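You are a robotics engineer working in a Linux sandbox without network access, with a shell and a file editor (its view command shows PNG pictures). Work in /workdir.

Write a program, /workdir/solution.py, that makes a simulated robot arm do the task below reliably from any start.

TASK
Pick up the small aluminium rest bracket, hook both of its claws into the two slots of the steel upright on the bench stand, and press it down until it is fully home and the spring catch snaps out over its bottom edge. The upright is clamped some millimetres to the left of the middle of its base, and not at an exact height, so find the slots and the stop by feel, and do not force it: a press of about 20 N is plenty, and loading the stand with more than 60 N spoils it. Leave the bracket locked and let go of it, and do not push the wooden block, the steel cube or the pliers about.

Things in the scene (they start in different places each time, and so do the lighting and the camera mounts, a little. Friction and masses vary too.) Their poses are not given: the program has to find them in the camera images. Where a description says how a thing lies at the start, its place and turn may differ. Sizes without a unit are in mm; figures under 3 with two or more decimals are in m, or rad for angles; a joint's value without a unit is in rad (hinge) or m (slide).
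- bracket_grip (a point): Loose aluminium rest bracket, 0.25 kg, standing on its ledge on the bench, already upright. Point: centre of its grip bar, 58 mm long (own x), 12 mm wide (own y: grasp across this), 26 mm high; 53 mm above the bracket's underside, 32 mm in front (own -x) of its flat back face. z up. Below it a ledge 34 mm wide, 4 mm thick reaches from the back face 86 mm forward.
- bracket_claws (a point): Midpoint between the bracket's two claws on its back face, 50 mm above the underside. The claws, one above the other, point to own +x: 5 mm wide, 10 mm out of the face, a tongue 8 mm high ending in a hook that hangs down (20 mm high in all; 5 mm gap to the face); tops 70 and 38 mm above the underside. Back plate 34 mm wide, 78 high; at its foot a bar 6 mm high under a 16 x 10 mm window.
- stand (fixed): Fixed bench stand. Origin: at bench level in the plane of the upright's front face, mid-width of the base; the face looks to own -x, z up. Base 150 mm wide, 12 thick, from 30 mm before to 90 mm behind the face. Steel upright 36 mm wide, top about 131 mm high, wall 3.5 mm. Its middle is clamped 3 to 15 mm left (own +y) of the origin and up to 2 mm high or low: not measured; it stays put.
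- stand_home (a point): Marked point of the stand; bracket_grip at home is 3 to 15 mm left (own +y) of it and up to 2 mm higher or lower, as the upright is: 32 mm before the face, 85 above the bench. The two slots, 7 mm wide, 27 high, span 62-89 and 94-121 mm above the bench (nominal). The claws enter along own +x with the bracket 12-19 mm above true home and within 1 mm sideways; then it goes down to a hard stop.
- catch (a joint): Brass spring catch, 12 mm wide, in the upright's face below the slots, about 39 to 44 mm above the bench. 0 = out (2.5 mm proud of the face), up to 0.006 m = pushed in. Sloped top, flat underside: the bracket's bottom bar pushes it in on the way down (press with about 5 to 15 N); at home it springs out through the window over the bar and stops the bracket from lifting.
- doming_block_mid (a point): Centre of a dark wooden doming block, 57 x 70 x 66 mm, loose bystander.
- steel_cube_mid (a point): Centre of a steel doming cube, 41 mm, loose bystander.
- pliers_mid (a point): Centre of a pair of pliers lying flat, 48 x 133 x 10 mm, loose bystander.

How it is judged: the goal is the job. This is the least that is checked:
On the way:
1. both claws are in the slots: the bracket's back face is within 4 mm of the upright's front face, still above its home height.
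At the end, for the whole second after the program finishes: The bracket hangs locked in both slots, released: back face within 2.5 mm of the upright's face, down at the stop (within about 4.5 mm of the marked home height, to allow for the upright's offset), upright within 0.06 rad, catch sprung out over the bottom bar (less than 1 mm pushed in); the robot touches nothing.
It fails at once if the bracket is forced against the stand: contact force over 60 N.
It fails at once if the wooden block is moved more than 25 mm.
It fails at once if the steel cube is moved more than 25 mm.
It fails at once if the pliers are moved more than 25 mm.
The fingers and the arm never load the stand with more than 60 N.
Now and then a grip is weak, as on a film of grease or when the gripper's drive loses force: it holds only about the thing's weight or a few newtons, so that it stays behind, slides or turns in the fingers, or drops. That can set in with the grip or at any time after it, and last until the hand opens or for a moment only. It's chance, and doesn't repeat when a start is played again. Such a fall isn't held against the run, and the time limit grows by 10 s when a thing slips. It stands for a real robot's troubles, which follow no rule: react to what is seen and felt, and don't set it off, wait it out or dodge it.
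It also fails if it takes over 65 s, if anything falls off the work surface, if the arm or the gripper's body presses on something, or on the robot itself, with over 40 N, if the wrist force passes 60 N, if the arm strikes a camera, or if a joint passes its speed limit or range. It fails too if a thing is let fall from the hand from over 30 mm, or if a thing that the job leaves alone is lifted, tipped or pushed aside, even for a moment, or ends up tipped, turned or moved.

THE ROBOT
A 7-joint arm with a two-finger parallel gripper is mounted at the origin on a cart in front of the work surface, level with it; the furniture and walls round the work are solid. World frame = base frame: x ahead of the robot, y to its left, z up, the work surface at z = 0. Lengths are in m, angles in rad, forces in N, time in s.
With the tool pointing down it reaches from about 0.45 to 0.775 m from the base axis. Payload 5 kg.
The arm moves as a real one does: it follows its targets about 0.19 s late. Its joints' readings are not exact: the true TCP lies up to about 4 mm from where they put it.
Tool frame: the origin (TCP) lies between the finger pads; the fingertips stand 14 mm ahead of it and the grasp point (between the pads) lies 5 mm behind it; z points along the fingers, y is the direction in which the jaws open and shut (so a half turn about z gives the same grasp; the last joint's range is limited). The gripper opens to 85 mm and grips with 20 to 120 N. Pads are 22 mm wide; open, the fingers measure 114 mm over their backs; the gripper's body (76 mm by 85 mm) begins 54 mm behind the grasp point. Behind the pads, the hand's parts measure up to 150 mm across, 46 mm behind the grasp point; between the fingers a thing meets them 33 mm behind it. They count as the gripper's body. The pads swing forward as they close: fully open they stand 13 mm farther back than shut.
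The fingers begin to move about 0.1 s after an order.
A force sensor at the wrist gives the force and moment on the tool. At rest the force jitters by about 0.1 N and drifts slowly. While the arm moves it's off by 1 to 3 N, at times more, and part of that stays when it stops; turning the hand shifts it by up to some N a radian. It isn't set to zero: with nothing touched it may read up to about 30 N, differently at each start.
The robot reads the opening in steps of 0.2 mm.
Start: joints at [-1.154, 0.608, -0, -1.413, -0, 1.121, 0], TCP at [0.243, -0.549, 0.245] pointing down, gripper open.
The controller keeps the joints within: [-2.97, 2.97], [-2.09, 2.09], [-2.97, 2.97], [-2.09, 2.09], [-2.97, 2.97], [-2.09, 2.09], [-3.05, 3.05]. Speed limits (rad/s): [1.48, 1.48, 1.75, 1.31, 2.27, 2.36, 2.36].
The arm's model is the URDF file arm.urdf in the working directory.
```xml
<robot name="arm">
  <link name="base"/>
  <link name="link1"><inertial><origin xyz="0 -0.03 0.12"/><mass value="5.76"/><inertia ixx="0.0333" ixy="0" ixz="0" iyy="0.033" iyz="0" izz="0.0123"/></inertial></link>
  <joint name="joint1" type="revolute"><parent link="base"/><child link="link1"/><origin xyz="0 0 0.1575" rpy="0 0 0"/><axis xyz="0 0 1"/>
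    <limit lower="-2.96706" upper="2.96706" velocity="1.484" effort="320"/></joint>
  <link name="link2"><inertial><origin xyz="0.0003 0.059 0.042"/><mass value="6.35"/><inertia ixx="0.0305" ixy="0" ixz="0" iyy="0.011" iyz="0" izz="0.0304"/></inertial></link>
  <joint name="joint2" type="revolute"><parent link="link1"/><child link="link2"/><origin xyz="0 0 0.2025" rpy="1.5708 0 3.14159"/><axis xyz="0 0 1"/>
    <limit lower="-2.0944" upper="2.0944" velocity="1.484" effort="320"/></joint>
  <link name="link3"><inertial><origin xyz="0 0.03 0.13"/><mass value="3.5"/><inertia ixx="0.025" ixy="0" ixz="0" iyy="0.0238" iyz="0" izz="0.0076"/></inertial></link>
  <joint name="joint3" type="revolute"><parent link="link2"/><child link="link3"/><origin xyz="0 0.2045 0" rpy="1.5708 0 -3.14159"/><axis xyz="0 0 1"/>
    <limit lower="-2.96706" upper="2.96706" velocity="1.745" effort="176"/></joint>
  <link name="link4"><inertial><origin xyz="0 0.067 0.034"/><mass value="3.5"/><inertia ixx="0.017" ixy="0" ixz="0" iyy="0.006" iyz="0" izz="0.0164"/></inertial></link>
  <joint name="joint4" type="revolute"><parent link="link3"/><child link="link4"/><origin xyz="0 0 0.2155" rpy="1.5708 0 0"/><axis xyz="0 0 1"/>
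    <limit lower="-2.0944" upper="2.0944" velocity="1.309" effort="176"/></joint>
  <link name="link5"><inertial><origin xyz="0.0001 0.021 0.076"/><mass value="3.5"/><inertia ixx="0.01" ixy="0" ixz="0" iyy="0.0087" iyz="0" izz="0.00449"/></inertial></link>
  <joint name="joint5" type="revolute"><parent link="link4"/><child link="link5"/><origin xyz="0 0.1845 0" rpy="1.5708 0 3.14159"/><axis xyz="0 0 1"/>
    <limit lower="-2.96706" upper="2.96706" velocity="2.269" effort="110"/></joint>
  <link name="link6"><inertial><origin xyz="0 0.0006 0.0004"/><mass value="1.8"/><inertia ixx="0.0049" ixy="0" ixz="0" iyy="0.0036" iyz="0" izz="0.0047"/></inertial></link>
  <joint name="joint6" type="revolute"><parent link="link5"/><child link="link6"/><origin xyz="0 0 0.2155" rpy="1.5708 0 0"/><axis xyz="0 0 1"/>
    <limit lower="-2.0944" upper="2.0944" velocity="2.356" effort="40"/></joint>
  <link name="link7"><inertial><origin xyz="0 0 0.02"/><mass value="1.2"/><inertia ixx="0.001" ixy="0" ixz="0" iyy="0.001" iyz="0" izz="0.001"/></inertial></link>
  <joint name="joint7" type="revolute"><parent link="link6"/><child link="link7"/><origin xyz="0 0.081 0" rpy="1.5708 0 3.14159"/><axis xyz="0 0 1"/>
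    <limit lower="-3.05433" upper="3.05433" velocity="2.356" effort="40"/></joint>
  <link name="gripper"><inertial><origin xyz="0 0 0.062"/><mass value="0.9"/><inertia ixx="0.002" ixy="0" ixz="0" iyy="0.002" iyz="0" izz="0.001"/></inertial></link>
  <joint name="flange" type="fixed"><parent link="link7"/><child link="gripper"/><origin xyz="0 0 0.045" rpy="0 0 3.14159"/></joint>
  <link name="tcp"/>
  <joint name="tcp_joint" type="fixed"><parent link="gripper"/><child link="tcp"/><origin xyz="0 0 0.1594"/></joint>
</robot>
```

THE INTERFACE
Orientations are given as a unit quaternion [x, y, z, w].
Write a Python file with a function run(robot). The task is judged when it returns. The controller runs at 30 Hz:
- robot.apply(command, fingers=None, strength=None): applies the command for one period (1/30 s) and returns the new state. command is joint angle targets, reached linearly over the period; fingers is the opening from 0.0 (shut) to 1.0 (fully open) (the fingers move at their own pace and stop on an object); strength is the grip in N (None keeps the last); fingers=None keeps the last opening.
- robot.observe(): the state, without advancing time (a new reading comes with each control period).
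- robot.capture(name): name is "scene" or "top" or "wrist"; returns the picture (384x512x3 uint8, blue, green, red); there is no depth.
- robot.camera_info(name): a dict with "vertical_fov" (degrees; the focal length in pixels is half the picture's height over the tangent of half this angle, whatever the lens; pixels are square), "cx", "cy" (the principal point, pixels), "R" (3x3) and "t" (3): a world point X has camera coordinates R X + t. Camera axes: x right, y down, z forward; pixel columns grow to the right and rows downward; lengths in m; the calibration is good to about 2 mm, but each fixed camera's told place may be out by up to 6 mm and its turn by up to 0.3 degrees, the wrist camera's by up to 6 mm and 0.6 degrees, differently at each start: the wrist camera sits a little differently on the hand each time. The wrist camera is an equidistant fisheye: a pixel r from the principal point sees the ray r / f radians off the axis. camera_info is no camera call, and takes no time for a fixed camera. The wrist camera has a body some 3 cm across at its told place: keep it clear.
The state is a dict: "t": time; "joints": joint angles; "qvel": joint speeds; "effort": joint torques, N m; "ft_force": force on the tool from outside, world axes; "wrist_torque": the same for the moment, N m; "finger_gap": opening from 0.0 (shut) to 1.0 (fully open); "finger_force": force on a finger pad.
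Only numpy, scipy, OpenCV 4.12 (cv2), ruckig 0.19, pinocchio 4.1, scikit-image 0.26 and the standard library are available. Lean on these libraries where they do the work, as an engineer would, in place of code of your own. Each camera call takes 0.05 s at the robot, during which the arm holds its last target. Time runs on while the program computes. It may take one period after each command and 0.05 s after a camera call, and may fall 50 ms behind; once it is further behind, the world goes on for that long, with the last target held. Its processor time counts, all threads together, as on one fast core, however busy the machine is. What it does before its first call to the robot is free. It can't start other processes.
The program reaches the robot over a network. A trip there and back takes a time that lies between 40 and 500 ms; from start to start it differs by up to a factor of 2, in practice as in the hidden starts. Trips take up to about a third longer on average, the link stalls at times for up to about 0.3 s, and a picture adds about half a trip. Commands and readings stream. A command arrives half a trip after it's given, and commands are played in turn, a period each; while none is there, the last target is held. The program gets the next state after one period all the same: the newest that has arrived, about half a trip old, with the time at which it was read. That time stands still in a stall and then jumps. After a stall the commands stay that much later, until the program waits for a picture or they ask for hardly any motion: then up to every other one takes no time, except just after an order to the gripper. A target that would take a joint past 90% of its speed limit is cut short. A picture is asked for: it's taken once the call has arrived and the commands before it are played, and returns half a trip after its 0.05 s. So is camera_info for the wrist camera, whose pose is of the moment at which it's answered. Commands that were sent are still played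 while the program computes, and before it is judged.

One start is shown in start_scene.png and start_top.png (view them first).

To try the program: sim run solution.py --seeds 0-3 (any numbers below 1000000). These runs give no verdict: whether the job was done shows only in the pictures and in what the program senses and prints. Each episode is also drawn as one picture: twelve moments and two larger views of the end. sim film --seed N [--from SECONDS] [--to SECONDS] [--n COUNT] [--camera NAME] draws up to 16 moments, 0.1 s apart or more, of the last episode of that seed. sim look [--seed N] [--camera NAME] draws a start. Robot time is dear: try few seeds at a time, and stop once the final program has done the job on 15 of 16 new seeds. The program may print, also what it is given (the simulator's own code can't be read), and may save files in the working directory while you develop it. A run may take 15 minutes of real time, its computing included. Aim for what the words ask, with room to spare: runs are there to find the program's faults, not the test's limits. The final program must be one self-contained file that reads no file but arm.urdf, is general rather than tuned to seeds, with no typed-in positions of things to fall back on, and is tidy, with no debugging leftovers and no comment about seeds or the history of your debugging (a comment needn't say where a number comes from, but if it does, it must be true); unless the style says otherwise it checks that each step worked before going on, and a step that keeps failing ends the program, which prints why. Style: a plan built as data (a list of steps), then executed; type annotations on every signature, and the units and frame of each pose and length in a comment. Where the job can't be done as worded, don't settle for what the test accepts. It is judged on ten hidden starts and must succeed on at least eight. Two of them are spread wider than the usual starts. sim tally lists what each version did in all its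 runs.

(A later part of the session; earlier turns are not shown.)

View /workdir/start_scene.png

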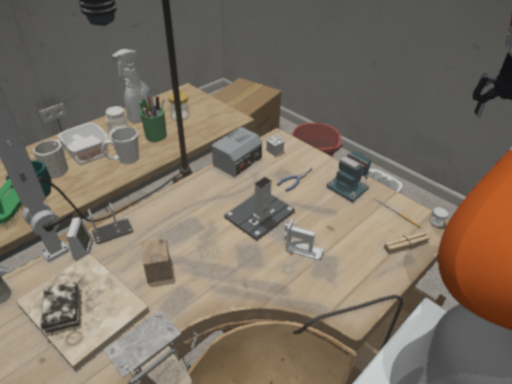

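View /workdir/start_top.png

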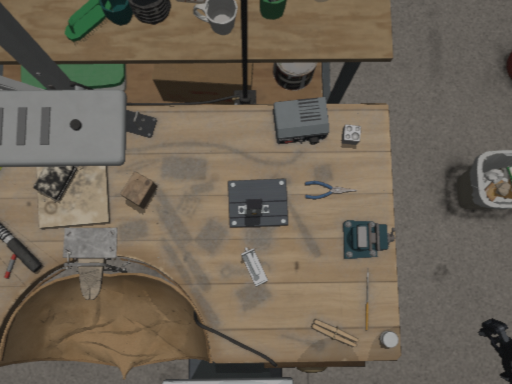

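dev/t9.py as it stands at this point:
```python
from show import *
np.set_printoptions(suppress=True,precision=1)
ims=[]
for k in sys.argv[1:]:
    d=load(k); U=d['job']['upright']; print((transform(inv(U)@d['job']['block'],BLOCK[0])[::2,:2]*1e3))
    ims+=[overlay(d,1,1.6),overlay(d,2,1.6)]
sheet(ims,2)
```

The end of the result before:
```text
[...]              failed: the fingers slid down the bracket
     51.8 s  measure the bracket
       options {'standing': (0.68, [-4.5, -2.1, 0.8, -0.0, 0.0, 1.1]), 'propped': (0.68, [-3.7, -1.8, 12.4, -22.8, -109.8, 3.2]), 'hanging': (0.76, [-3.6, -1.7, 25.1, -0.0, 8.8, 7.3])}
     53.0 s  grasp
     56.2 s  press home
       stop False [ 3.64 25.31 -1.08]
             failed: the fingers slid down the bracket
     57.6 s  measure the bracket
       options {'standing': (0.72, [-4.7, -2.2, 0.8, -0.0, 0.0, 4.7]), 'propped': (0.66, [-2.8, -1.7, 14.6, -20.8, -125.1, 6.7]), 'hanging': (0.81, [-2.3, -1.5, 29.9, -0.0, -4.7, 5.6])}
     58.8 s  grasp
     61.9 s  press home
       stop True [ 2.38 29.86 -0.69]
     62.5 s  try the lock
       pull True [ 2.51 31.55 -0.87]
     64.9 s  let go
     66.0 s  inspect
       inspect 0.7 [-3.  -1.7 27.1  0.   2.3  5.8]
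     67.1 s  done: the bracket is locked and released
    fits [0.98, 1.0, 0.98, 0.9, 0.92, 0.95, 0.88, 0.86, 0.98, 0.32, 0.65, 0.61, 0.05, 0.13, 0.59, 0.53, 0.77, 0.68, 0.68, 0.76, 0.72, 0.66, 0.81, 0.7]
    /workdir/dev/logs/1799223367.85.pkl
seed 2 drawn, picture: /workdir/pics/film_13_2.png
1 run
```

```bash
cd /workdir; python3 dev/t9.py -4;  python3 dev/show.py -2 20 28 6; python3 dev/show.py -2 55 57 3;  python3 dev/show.py -2 61 65 4; echo SEED2; python3 dev/show.py -1 14 24 6;python3 dev/show.py -1 50 52 3; python3 dev/show.py -2; cp m.png m2.png; python3 dev/show.py -1
```

View /workdir/m2.png

```text
[[ -92.8   -2.9]
 [-151.8   34.9]
 [ -62.1   45.1]
 [-121.    82.8]]
20.18 [-0.98  0.   46.  ] [-1.39  0.01 45.92] [-0.   0.5 -2.6] 0.125 81
--- press home
20.38 [-0.98  0.   45.88] [-1.11  0.01 45.92] [-0.3  0.6 -2.5] 0.125 81
20.58 [-0.98  0.   45.19] [-1.04  0.01 45.85] [-0.4  0.8 -2.5] 0.125 81
20.78 [-0.98  0.   44.75] [-1.07  0.01 45.33] [-0.1  0.4 -2.9] 0.125 81
20.99 [-0.98  0.   44.23] [-1.07  0.01 44.81] [-0.2  0.4 -2.6] 0.125 81
21.18 [-0.98  0.   43.73] [-1.07  0.01 44.31] [ 0.1  0.4 -2.4] 0.125 81
21.39 [-0.98  0.   43.17] [-1.07  0.01 43.77] [-0.3  0.5 -2.7] 0.125 81
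21.57 [-0.98  0.   42.64] [-1.07  0.01 43.29] [-0.3  0.3 -2.6] 0.125 81
21.79 [-0.98  0.   42.15] [-1.07  0.01 42.74] [-0.3  0.3 -2.5] 0.125 81
21.99 [-0.98  0.   41.63] [-1.07  0.   42.22] [-0.3  0.2 -2.3] 0.125 81
22.19 [-0.98  0.   41.08] [-1.08  0.01 41.69] [-0.6  0.5 -2. ] 0.125 81
22.38 [-0.98  0.   40.57] [-1.16  0.01 41.17] [-1.5  0.5 -1.4] 0.125 82
22.59 [-0.98  0.   40.03] [-1.2   0.02 40.62] [-1.7  0.7 -0.7] 0.125 81
22.78 [-0.98  0.   39.51] [-1.2   0.02 40.11] [-1.3  0.4 -1.2] 0.125 81
22.99 [-0.98  0.   38.97] [-1.2   0.02 39.57] [-1.9  0.6 -0.5] 0.125 81
23.18 [-0.98  0.   38.48] [-1.2   0.02 39.11] [-2.8  0.4  3.2] 0.125 81
23.39 [-0.98  0.   37.95] [-1.11  0.02 38.56] [-0.6  0.5 -1.6] 0.125 80
23.58 [-0.98  0.   37.44] [-1.11  0.03 38.07] [-0.7  0.3 -1.4] 0.125 80
23.58 [-0.98  0.   37.38] [-1.11  0.03 38.07] [-0.7  0.3 -1.4] 0.125 80
23.98 [-0.98  0.   36.79] [-1.12  0.02 37.36] [-0.5  0.5 -1.7] 0.125 80
24.19 [-0.98  0.   36.44] [-1.12  0.03 37.01] [-0.5  0.2 -1.9] 0.125 80
24.39 [-0.98  0.   35.88] [-1.12  0.03 36.49] [-0.5  0.4 -1.6] 0.125 80
24.58 [-0.98  0.   35.37] [-1.12  0.03 36.  ] [-0.9  0.5 -1.5] 0.125 80
24.79 [-0.98  0.   34.89] [-1.12  0.03 35.47] [-0.9  0.4 -1.5] 0.125 80
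24.99 [-0.98  0.   34.37] [-1.12  0.03 34.97] [-0.9  0.5 -1.7] 0.125 80
25.19 [-0.98  0.   33.87] [-1.12  0.03 34.47] [-0.8  0.7 -1.7] 0.125 80
25.38 [-0.98  0.   33.36] [-1.12  0.03 33.99] [-0.7  0.4 -1.5] 0.125 80
25.59 [-0.98  0.   32.88] [-1.13  0.03 33.46] [-0.8  0.5 -1.9] 0.125 80
25.78 [-0.98  0.   32.35] [-1.09  0.03 32.96] [-0.   0.6 -2.6] 0.125 80
25.98 [-0.98  0.   31.85] [-1.09  0.02 32.46] [-0.3  0.4 -2.6] 0.125 80
26.18 [-0.98  0.   31.33] [-1.06  0.03 31.98] [-0.4  0.2 -1. ] 0.125 80
26.38 [-0.98  0.   30.88] [-1.    0.03 31.5 ] [-0.1  0.3 -0.8] 0.125 80
26.59 [-0.98  0.   30.49] [-1.12  0.04 31.09] [-3.3  0.3  6.4] 0.125 81
26.79 [-0.98  0.   30.07] [-1.16  0.04 30.67] [-3.7  0.6  7.2] 0.125 82
26.96 [-0.98  0.   29.64] [-1.17  0.04 30.33] [-4.2  0.6  7.3] 0.125 82
27.19 [-0.98  0.   29.28] [-1.08  0.03 29.92] [-3.4  0.9  8.6] 0.125 83
27.38 [-0.98  0.   28.96] [-0.94  0.04 29.62] [-2.3  0.6  9.2] 0.125 84
27.59 [-0.98  0.   28.65] [-0.84  0.04 29.31] [-1.7  0.7  9.4] 0.125 85
27.78 [-0.98  0.   28.34] [-0.78  0.04 29.01] [-1.   0.7  9.5] 0.125 86
27.98 [-0.98  0.   28.05] [-0.74  0.04 28.72] [-0.8  0.9  9.6] 0.125 87
55.04 [-1.9  -0.3  29.91] [-1.95 -0.3  30.55] [-0.2 -0.1  0.2] 0.421 0
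55.13 [-1.9  -0.3  29.91] [-1.92 -0.31 30.15] [-0.4  0.1  0.2] 0.421 0
55.23 [-1.9  -0.3  29.91] [-1.91 -0.3  29.99] [-0.2 -0.   0.2] 0.421 0
55.34 [-1.9  -0.3  29.91] [-1.9  -0.3  29.94] [-0.2 -0.1  0.3] 0.421 0
55.44 [-1.9  -0.3  29.91] [-1.89 -0.3  29.92] [-0.2 -0.   0.2] 0.421 0
55.53 [-1.9  -0.3  29.91] [-1.9  -0.3  29.92] [-0.1  0.1  0.4] 0.336 0
55.63 [-1.9  -0.3  29.91] [-1.9  -0.3  29.91] [-0.   0.2  0.1] 0.161 0
55.73 [-1.9  -0.3  29.91] [-1.94 -0.16 30.06] [-3.5  2.   9.3] 0.117 117
55.84 [-1.94 -0.16 30.06] [-1.93 -0.15 30.06] [-3.4  2.1  8.9] 0.117 117
--- press home
55.94 [-1.94 -0.16 29.71] [-1.92 -0.15 29.97] [-0.9  2.2  1.8] 0.137 19
56.03 [-1.94 -0.16 29.36] [-1.94 -0.09 29.96] [-0.7  1.8  1.3] 0.137 16
56.14 [-1.94 -0.16 29.17] [-1.9  -0.05 29.81] [-0.3  1.8  1.6] 0.137 16
56.24 [-1.94 -0.16 28.94] [-1.89 -0.05 29.56] [-0.4  1.7  1.8] 0.137 16
56.33 [-1.94 -0.16 28.72] [-1.88 -0.04 29.35] [-0.2  1.7  1.5] 0.137 16
56.44 [-1.94 -0.16 28.5 ] [-1.89 -0.04 29.1 ] [-0.4  1.6  1.7] 0.137 16
56.53 [-1.94 -0.16 28.5 ] [-1.88 -0.04 28.9 ] [-0.3  1.5  1.5] 0.137 16
56.63 [-1.94 -0.16 28.5 ] [-1.88 -0.04 28.7 ] [-0.2  1.5  1.7] 0.137 16
56.73 [-1.94 -0.16 28.5 ] [-1.89 -0.04 28.6 ] [-0.3  1.7  1.7] 0.137 16
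56.84 [-1.94 -0.16 28.5 ] [-1.88 -0.04 28.56] [-0.4  1.6  1.7] 0.137 16
56.94 [-1.94 -0.16 28.5 ] [-1.93 -0.13 28.52] [-0.3  0.4 -0. ] 0.236 0
61.05 [-4.44 -0.24 29.73] [-4.48 -0.24 31.06] [-0.4  0.1 -0. ] 0.421 0
61.18 [-4.44 -0.24 29.73] [-4.46 -0.24 30.04] [-0.1  0.   0.1] 0.421 0
61.31 [-4.44 -0.24 29.73] [-4.45 -0.24 29.81] [ 0. -0.  0.] 0.421 0
61.45 [-4.44 -0.24 29.73] [-4.44 -0.24 29.75] [0.1 0.1 0. ] 0.421 0
61.58 [-4.44 -0.24 29.73] [-4.44 -0.24 29.74] [0.1 0.1 0.3] 0.421 0
61.72 [-4.44 -0.24 29.73] [-4.44 -0.24 29.74] [0.  0.1 0.1] 0.205 0
61.84 [-4.44 -0.24 29.73] [-4.48 -0.12 29.89] [-3.2  1.6  8.7] 0.117 118
--- press home
61.97 [-4.48 -0.12 29.77] [-4.48 -0.11 29.89] [-3.2  1.6  8.8] 0.117 118
62.12 [-4.48 -0.12 29.3 ] [-4.51 -0.08 29.9 ] [-3.   1.5  7.8] 0.117 118
62.20 [-4.48 -0.12 29.16] [-4.51 -0.05 29.86] [-3.6  1.5 10.6] 0.117 118
62.38 [-4.48 -0.12 29.72] [-4.49 -0.01 29.69] [-6.9  1.5 20.8] 0.117 119
--- try the lock
62.50 [-4.48 -0.12 30.12] [-4.49 -0.01 29.63] [-7.7  1.4 24.2] 0.117 120
62.63 [-4.48 -0.12 30.42] [-4.52 -0.01 29.84] [-4.2  1.3 10. ] 0.117 118
62.78 [-4.48 -0.12 30.65] [-4.52 -0.02 30.11] [-0.4  1.1 -0.8] 0.117 117
62.91 [-4.48 -0.12 30.86] [-4.53 -0.03 30.3 ] [ 0.3  1.  -3.1] 0.117 117
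63.04 [-4.48 -0.12 31.09] [-4.53 -0.03 30.55] [ 0.4  1.2 -3.1] 0.117 117
63.18 [-4.48 -0.12 31.33] [-4.53 -0.02 30.79] [ 0.3  1.5 -3.4] 0.117 117
63.32 [-4.48 -0.12 31.55] [-4.54 -0.02 31.02] [ 0.6  1.4 -3.5] 0.117 117
63.44 [-4.48 -0.12 31.76] [-4.54 -0.03 31.2 ] [ 0.9  1.2 -5.4] 0.117 117
63.58 [-4.48 -0.12 31.95] [-4.56 -0.03 31.37] [ 1.7  1.3 -8.4] 0.117 117
63.72 [-4.48 -0.12 31.13] [-4.6  -0.03 31.51] [  2.8   1.5 -12.3] 0.117 117
63.85 [-4.48 -0.12 30.91] [-4.56 -0.03 31.34] [ 1.5  1.4 -6.8] 0.117 117
63.98 [-4.48 -0.12 30.68] [-4.51 -0.03 31.09] [ 0.5  1.3 -3.4] 0.117 118
64.11 [-4.48 -0.12 30.44] [-4.5  -0.03 30.88] [ 0.3  1.3 -2.4] 0.117 118
64.24 [-4.48 -0.12 30.19] [-4.5  -0.03 30.64] [ 0.4  1.1 -2.2] 0.117 118
64.38 [-4.48 -0.12 29.96] [-4.5  -0.03 30.4 ] [ 0.3  0.9 -1.9] 0.117 118
64.52 [-4.48 -0.12 29.73] [-4.5  -0.02 30.15] [ 0.2  1.2 -1.2] 0.117 118
64.63 [-4.48 -0.12 29.54] [-4.5  -0.03 30.02] [-1.1  1.3  4.1] 0.117 119
--- let go
64.78 [-4.48 -0.12 30.02] [-4.49 -0.01 29.9 ] [-3.3  1.6 10.6] 0.117 120
64.92 [-4.48 -0.12 30.02] [-4.49 -0.01 29.84] [-4.2  1.6 13.2] 0.117 120
SEED2
14.03 [-13.05   0.    46.97] [-19.38   0.02  46.41] [ 0.2 -0.1 -3.3] 0.133 45
14.23 [-13.04  -0.    46.97] [-14.18  -0.06  46.76] [ 0.2  0.3 -3. ] 0.133 45
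14.44 [-13.04  -0.    46.97] [-13.26  -0.05  46.83] [ 0.1  0.4 -3. ] 0.133 45
14.64 [-13.04  -0.    46.97] [-13.16  -0.05  46.84] [-0.1  0.6 -3.1] 0.133 45
14.84 [-11.71  -0.    46.97] [-13.06  -0.05  46.84] [-0.1  0.2 -3.2] 0.133 45
15.04 [-10.88  -0.    46.97] [-12.14  -0.05  46.84] [-0.2  0.3 -2.9] 0.133 45
15.23 [-10.02  -0.    46.97] [-11.28  -0.05  46.84] [-0.2  0.2 -2.9] 0.133 45
15.43 [-9.09 -0.   46.97] [-10.38  -0.05  46.84] [-0.1  0.4 -2.8] 0.133 45
15.64 [-8.2  -0.   46.97] [-9.43 -0.05 46.84] [-0.3  0.3 -2.6] 0.133 45
15.83 [-7.26 -0.   46.97] [-8.56 -0.05 46.84] [-0.3  0.4 -2.9] 0.133 45
16.04 [-6.34 -0.   46.97] [-7.61 -0.05 46.84] [-0.5  0.2 -2.6] 0.133 45
16.24 [-5.44 -0.   46.97] [-6.69 -0.05 46.84] [ 0.1  0.2 -2.9] 0.133 45
16.44 [-4.56 -0.   46.97] [-5.78 -0.05 46.84] [-0.   0.4 -3.2] 0.133 45
16.64 [-3.65 -0.   46.97] [-4.87 -0.05 46.84] [-0.   0.2 -3. ] 0.133 45
16.79 [-2.77 -0.   46.97] [-4.19 -0.05 46.84] [ 0.  -0.1 -3.2] 0.133 45
17.04 [-2.31 -0.   46.97] [-3.26 -0.05 46.84] [ 0.  -0.1 -3.3] 0.133 45
17.19 [-1.58 -0.   46.97] [-2.99 -0.05 46.84] [-0.2 -0.1 -3.2] 0.133 45
17.43 [-0.75 -0.   46.97] [-2.04 -0.05 46.84] [-0.2 -0.1 -3.3] 0.133 45
17.64 [ 0.05 -0.   46.97] [-1.21 -0.05 46.84] [-0.2 -0.1 -3.2] 0.133 45
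17.83 [ 0.83 -0.   46.97] [-0.51 -0.06 46.82] [-1.9  0.2 -2.8] 0.133 45
18.04 [ 1.4  -0.   46.97] [ 0.08 -0.05 46.74] [-3.6 -0.3 -2.3] 0.133 44
18.23 [ 2.05 -0.   46.97] [ 0.66 -0.04 46.74] [-3.3  0.2 -2. ] 0.133 44
18.44 [ 2.72 -0.   46.97] [ 1.38 -0.04 46.74] [-3.4  0.4 -1.8] 0.133 43
18.64 [ 3.42 -0.   46.97] [ 2.12 -0.04 46.75] [-3.4  0.5 -2.3] 0.133 43
18.84 [ 3.96 -0.   46.97] [ 2.84 -0.04 46.75] [-3.2  0.5 -2.4] 0.131 44
18.97 [ 3.96 -0.   46.97] [ 3.26 -0.05 46.74] [-3.4  0.7 -2.4] 0.131 44
19.24 [ 3.96 -0.   46.97] [ 3.54 -0.04 46.74] [-3.3  0.3 -2.2] 0.131 44
19.44 [ 3.96 -0.   46.97] [ 3.55 -0.04 46.75] [-3.3  0.4 -2.4] 0.131 44
19.63 [ 3.96 -0.   46.97] [ 3.55 -0.04 46.75] [-3.4  0.5 -2.3] 0.131 44
19.84 [ 3.96 -0.   46.97] [ 3.55 -0.04 46.75] [-3.5  0.5 -2.3] 0.131 44
20.04 [ 3.96 -0.   46.97] [ 3.55 -0.04 46.75] [-3.5  0.5 -2.3] 0.131 44
20.23 [ 3.96 -0.   46.97] [ 3.55 -0.04 46.75] [-3.5  0.7 -2.4] 0.131 44
20.44 [ 3.96 -0.   46.97] [ 3.56 -0.04 46.75] [-3.6  0.5 -2.2] 0.131 44
20.64 [ 3.96 -0.   46.97] [ 3.55 -0.04 46.75] [-3.5  0.4 -2.4] 0.131 44
20.83 [ 3.96 -0.   46.97] [ 3.55 -0.04 46.75] [-3.5  0.5 -2.5] 0.131 44
21.04 [ 3.96 -0.   46.97] [ 3.55 -0.04 46.75] [-3.6  0.6 -2.4] 0.131 44
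21.24 [ 3.96 -0.   46.97] [ 3.56 -0.04 46.75] [-3.5  0.5 -2.4] 0.131 44
21.44 [ 3.96 -0.   46.97] [ 3.56 -0.04 46.75] [-3.5  0.4 -2.6] 0.131 44
21.63 [ 3.96 -0.   46.97] [ 3.56 -0.04 46.75] [-3.5  0.5 -2.4] 0.131 44
21.83 [ 3.96 -0.   46.97] [ 3.56 -0.04 46.75] [-3.3  0.5 -2.6] 0.131 44
22.04 [ 3.96 -0.   46.97] [ 3.56 -0.04 46.75] [-3.5  0.5 -2.7] 0.131 44
22.24 [ 3.96 -0.   46.97] [ 3.56 -0.04 46.75] [-3.2  0.5 -2.5] 0.131 44
22.43 [ 3.96 -0.   46.97] [ 3.56 -0.04 46.75] [-3.4  0.4 -2.4] 0.131 44
22.63 [ 3.96 -0.   46.97] [ 3.56 -0.04 46.75] [-3.6  0.7 -2.5] 0.131 44
22.83 [ 3.96 -0.   46.97] [ 3.56 -0.04 46.75] [-3.6  0.5 -2.6] 0.131 44
23.04 [ 3.96 -0.   46.97] [ 3.56 -0.03 46.75] [-3.4  0.6 -2.5] 0.131 44
23.23 [ 3.96 -0.   46.97] [ 3.57 -0.04 46.75] [-3.3  0.6 -2.4] 0.131 44
23.44 [ 3.96 -0.   46.97] [ 3.56 -0.04 46.75] [-3.5  0.4 -2.3] 0.131 44
23.64 [ 3.96 -0.   46.97] [ 3.57 -0.04 46.75] [-3.4  0.4 -2.6] 0.131 44
23.83 [ 3.96 -0.   46.97] [ 3.56 -0.03 46.75] [-3.3  0.5 -2.4] 0.131 44
50.10 [-2.39 -1.3  28.25] [-2.4  -1.3  28.39] [ 0.1 -0.1 -0. ] 0.421 0
50.18 [-2.39 -1.3  28.25] [-2.39 -1.3  28.31] [-0.1  0.   0.1] 0.421 0
50.29 [-2.39 -1.3  28.25] [-2.39 -1.3  28.26] [-0.1  0.1  0.2] 0.421 0
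50.39 [-2.39 -1.3  28.25] [-2.39 -1.3  28.25] [-0.2  0.2  0.3] 0.421 0
50.49 [-2.39 -1.3  28.25] [-2.39 -1.3  28.25] [-0.   0.3  0.1] 0.278 0
50.59 [-2.39 -1.3  28.25] [-2.41 -1.07 28.34] [-3.7  4.8 10.9] 0.121 118
50.70 [-2.39 -1.3  28.25] [-2.39 -0.96 28.44] [-1.9  2.5  5.1] 0.121 117
--- press home
50.80 [-2.39 -0.96 28.44] [-2.39 -0.97 28.45] [-2.   2.7  5.2] 0.121 117
50.90 [-2.39 -0.96 28.44] [-2.42 -0.87 28.47] [-1.6  2.4  3.9] 0.121 117
51.00 [-2.39 -0.96 28.44] [-2.44 -0.86 28.44] [-0.2  0.4  0.1] 0.163 0
51.09 [-2.39 -0.96 28.44] [-2.4  -0.99 28.43] [-0.2  0.4  0.2] 0.32 0
51.19 [-2.39 -0.96 28.48] [-2.39 -0.97 28.44] [-0.3  0.3  0. ] 0.419 0
51.30 [-2.39 -0.96 30.72] [-2.4  -0.96 28.44] [-0.1  0.3  0.1] 0.421 0
51.40 [-2.4  -0.96 39.37] [-2.41 -0.97 28.6 ] [ 0.   0.  -0.4] 0.421 0
51.49 [-2.42 -0.97 52.79] [-2.48 -1.   30.2 ] [-0.1  0.  -0.6] 0.421 0
51.60 [-2.44 -0.97 65.45] [-2.53 -1.02 36.79] [-0.7 -0.1 -1.2] 0.421 0
51.70 [-2.44 -0.98 72.27] [-2.44 -0.98 47.41] [ 0.  -0.3  0.4] 0.421 0
51.79 [-2.45 -0.98 73.44] [-2.31 -0.92 58.08] [-0.3  0.9  0.3] 0.421 0
--- measure the bracket
51.90 [-2.74 -0.96 73.73] [-2.24 -0.89 67.35] [-0.3  0.7  1.4] 0.421 0
51.99 [-7.01 -0.74 77.84] [-2.29 -0.91 71.11] [0.2 0.3 0.7] 0.421 0
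```

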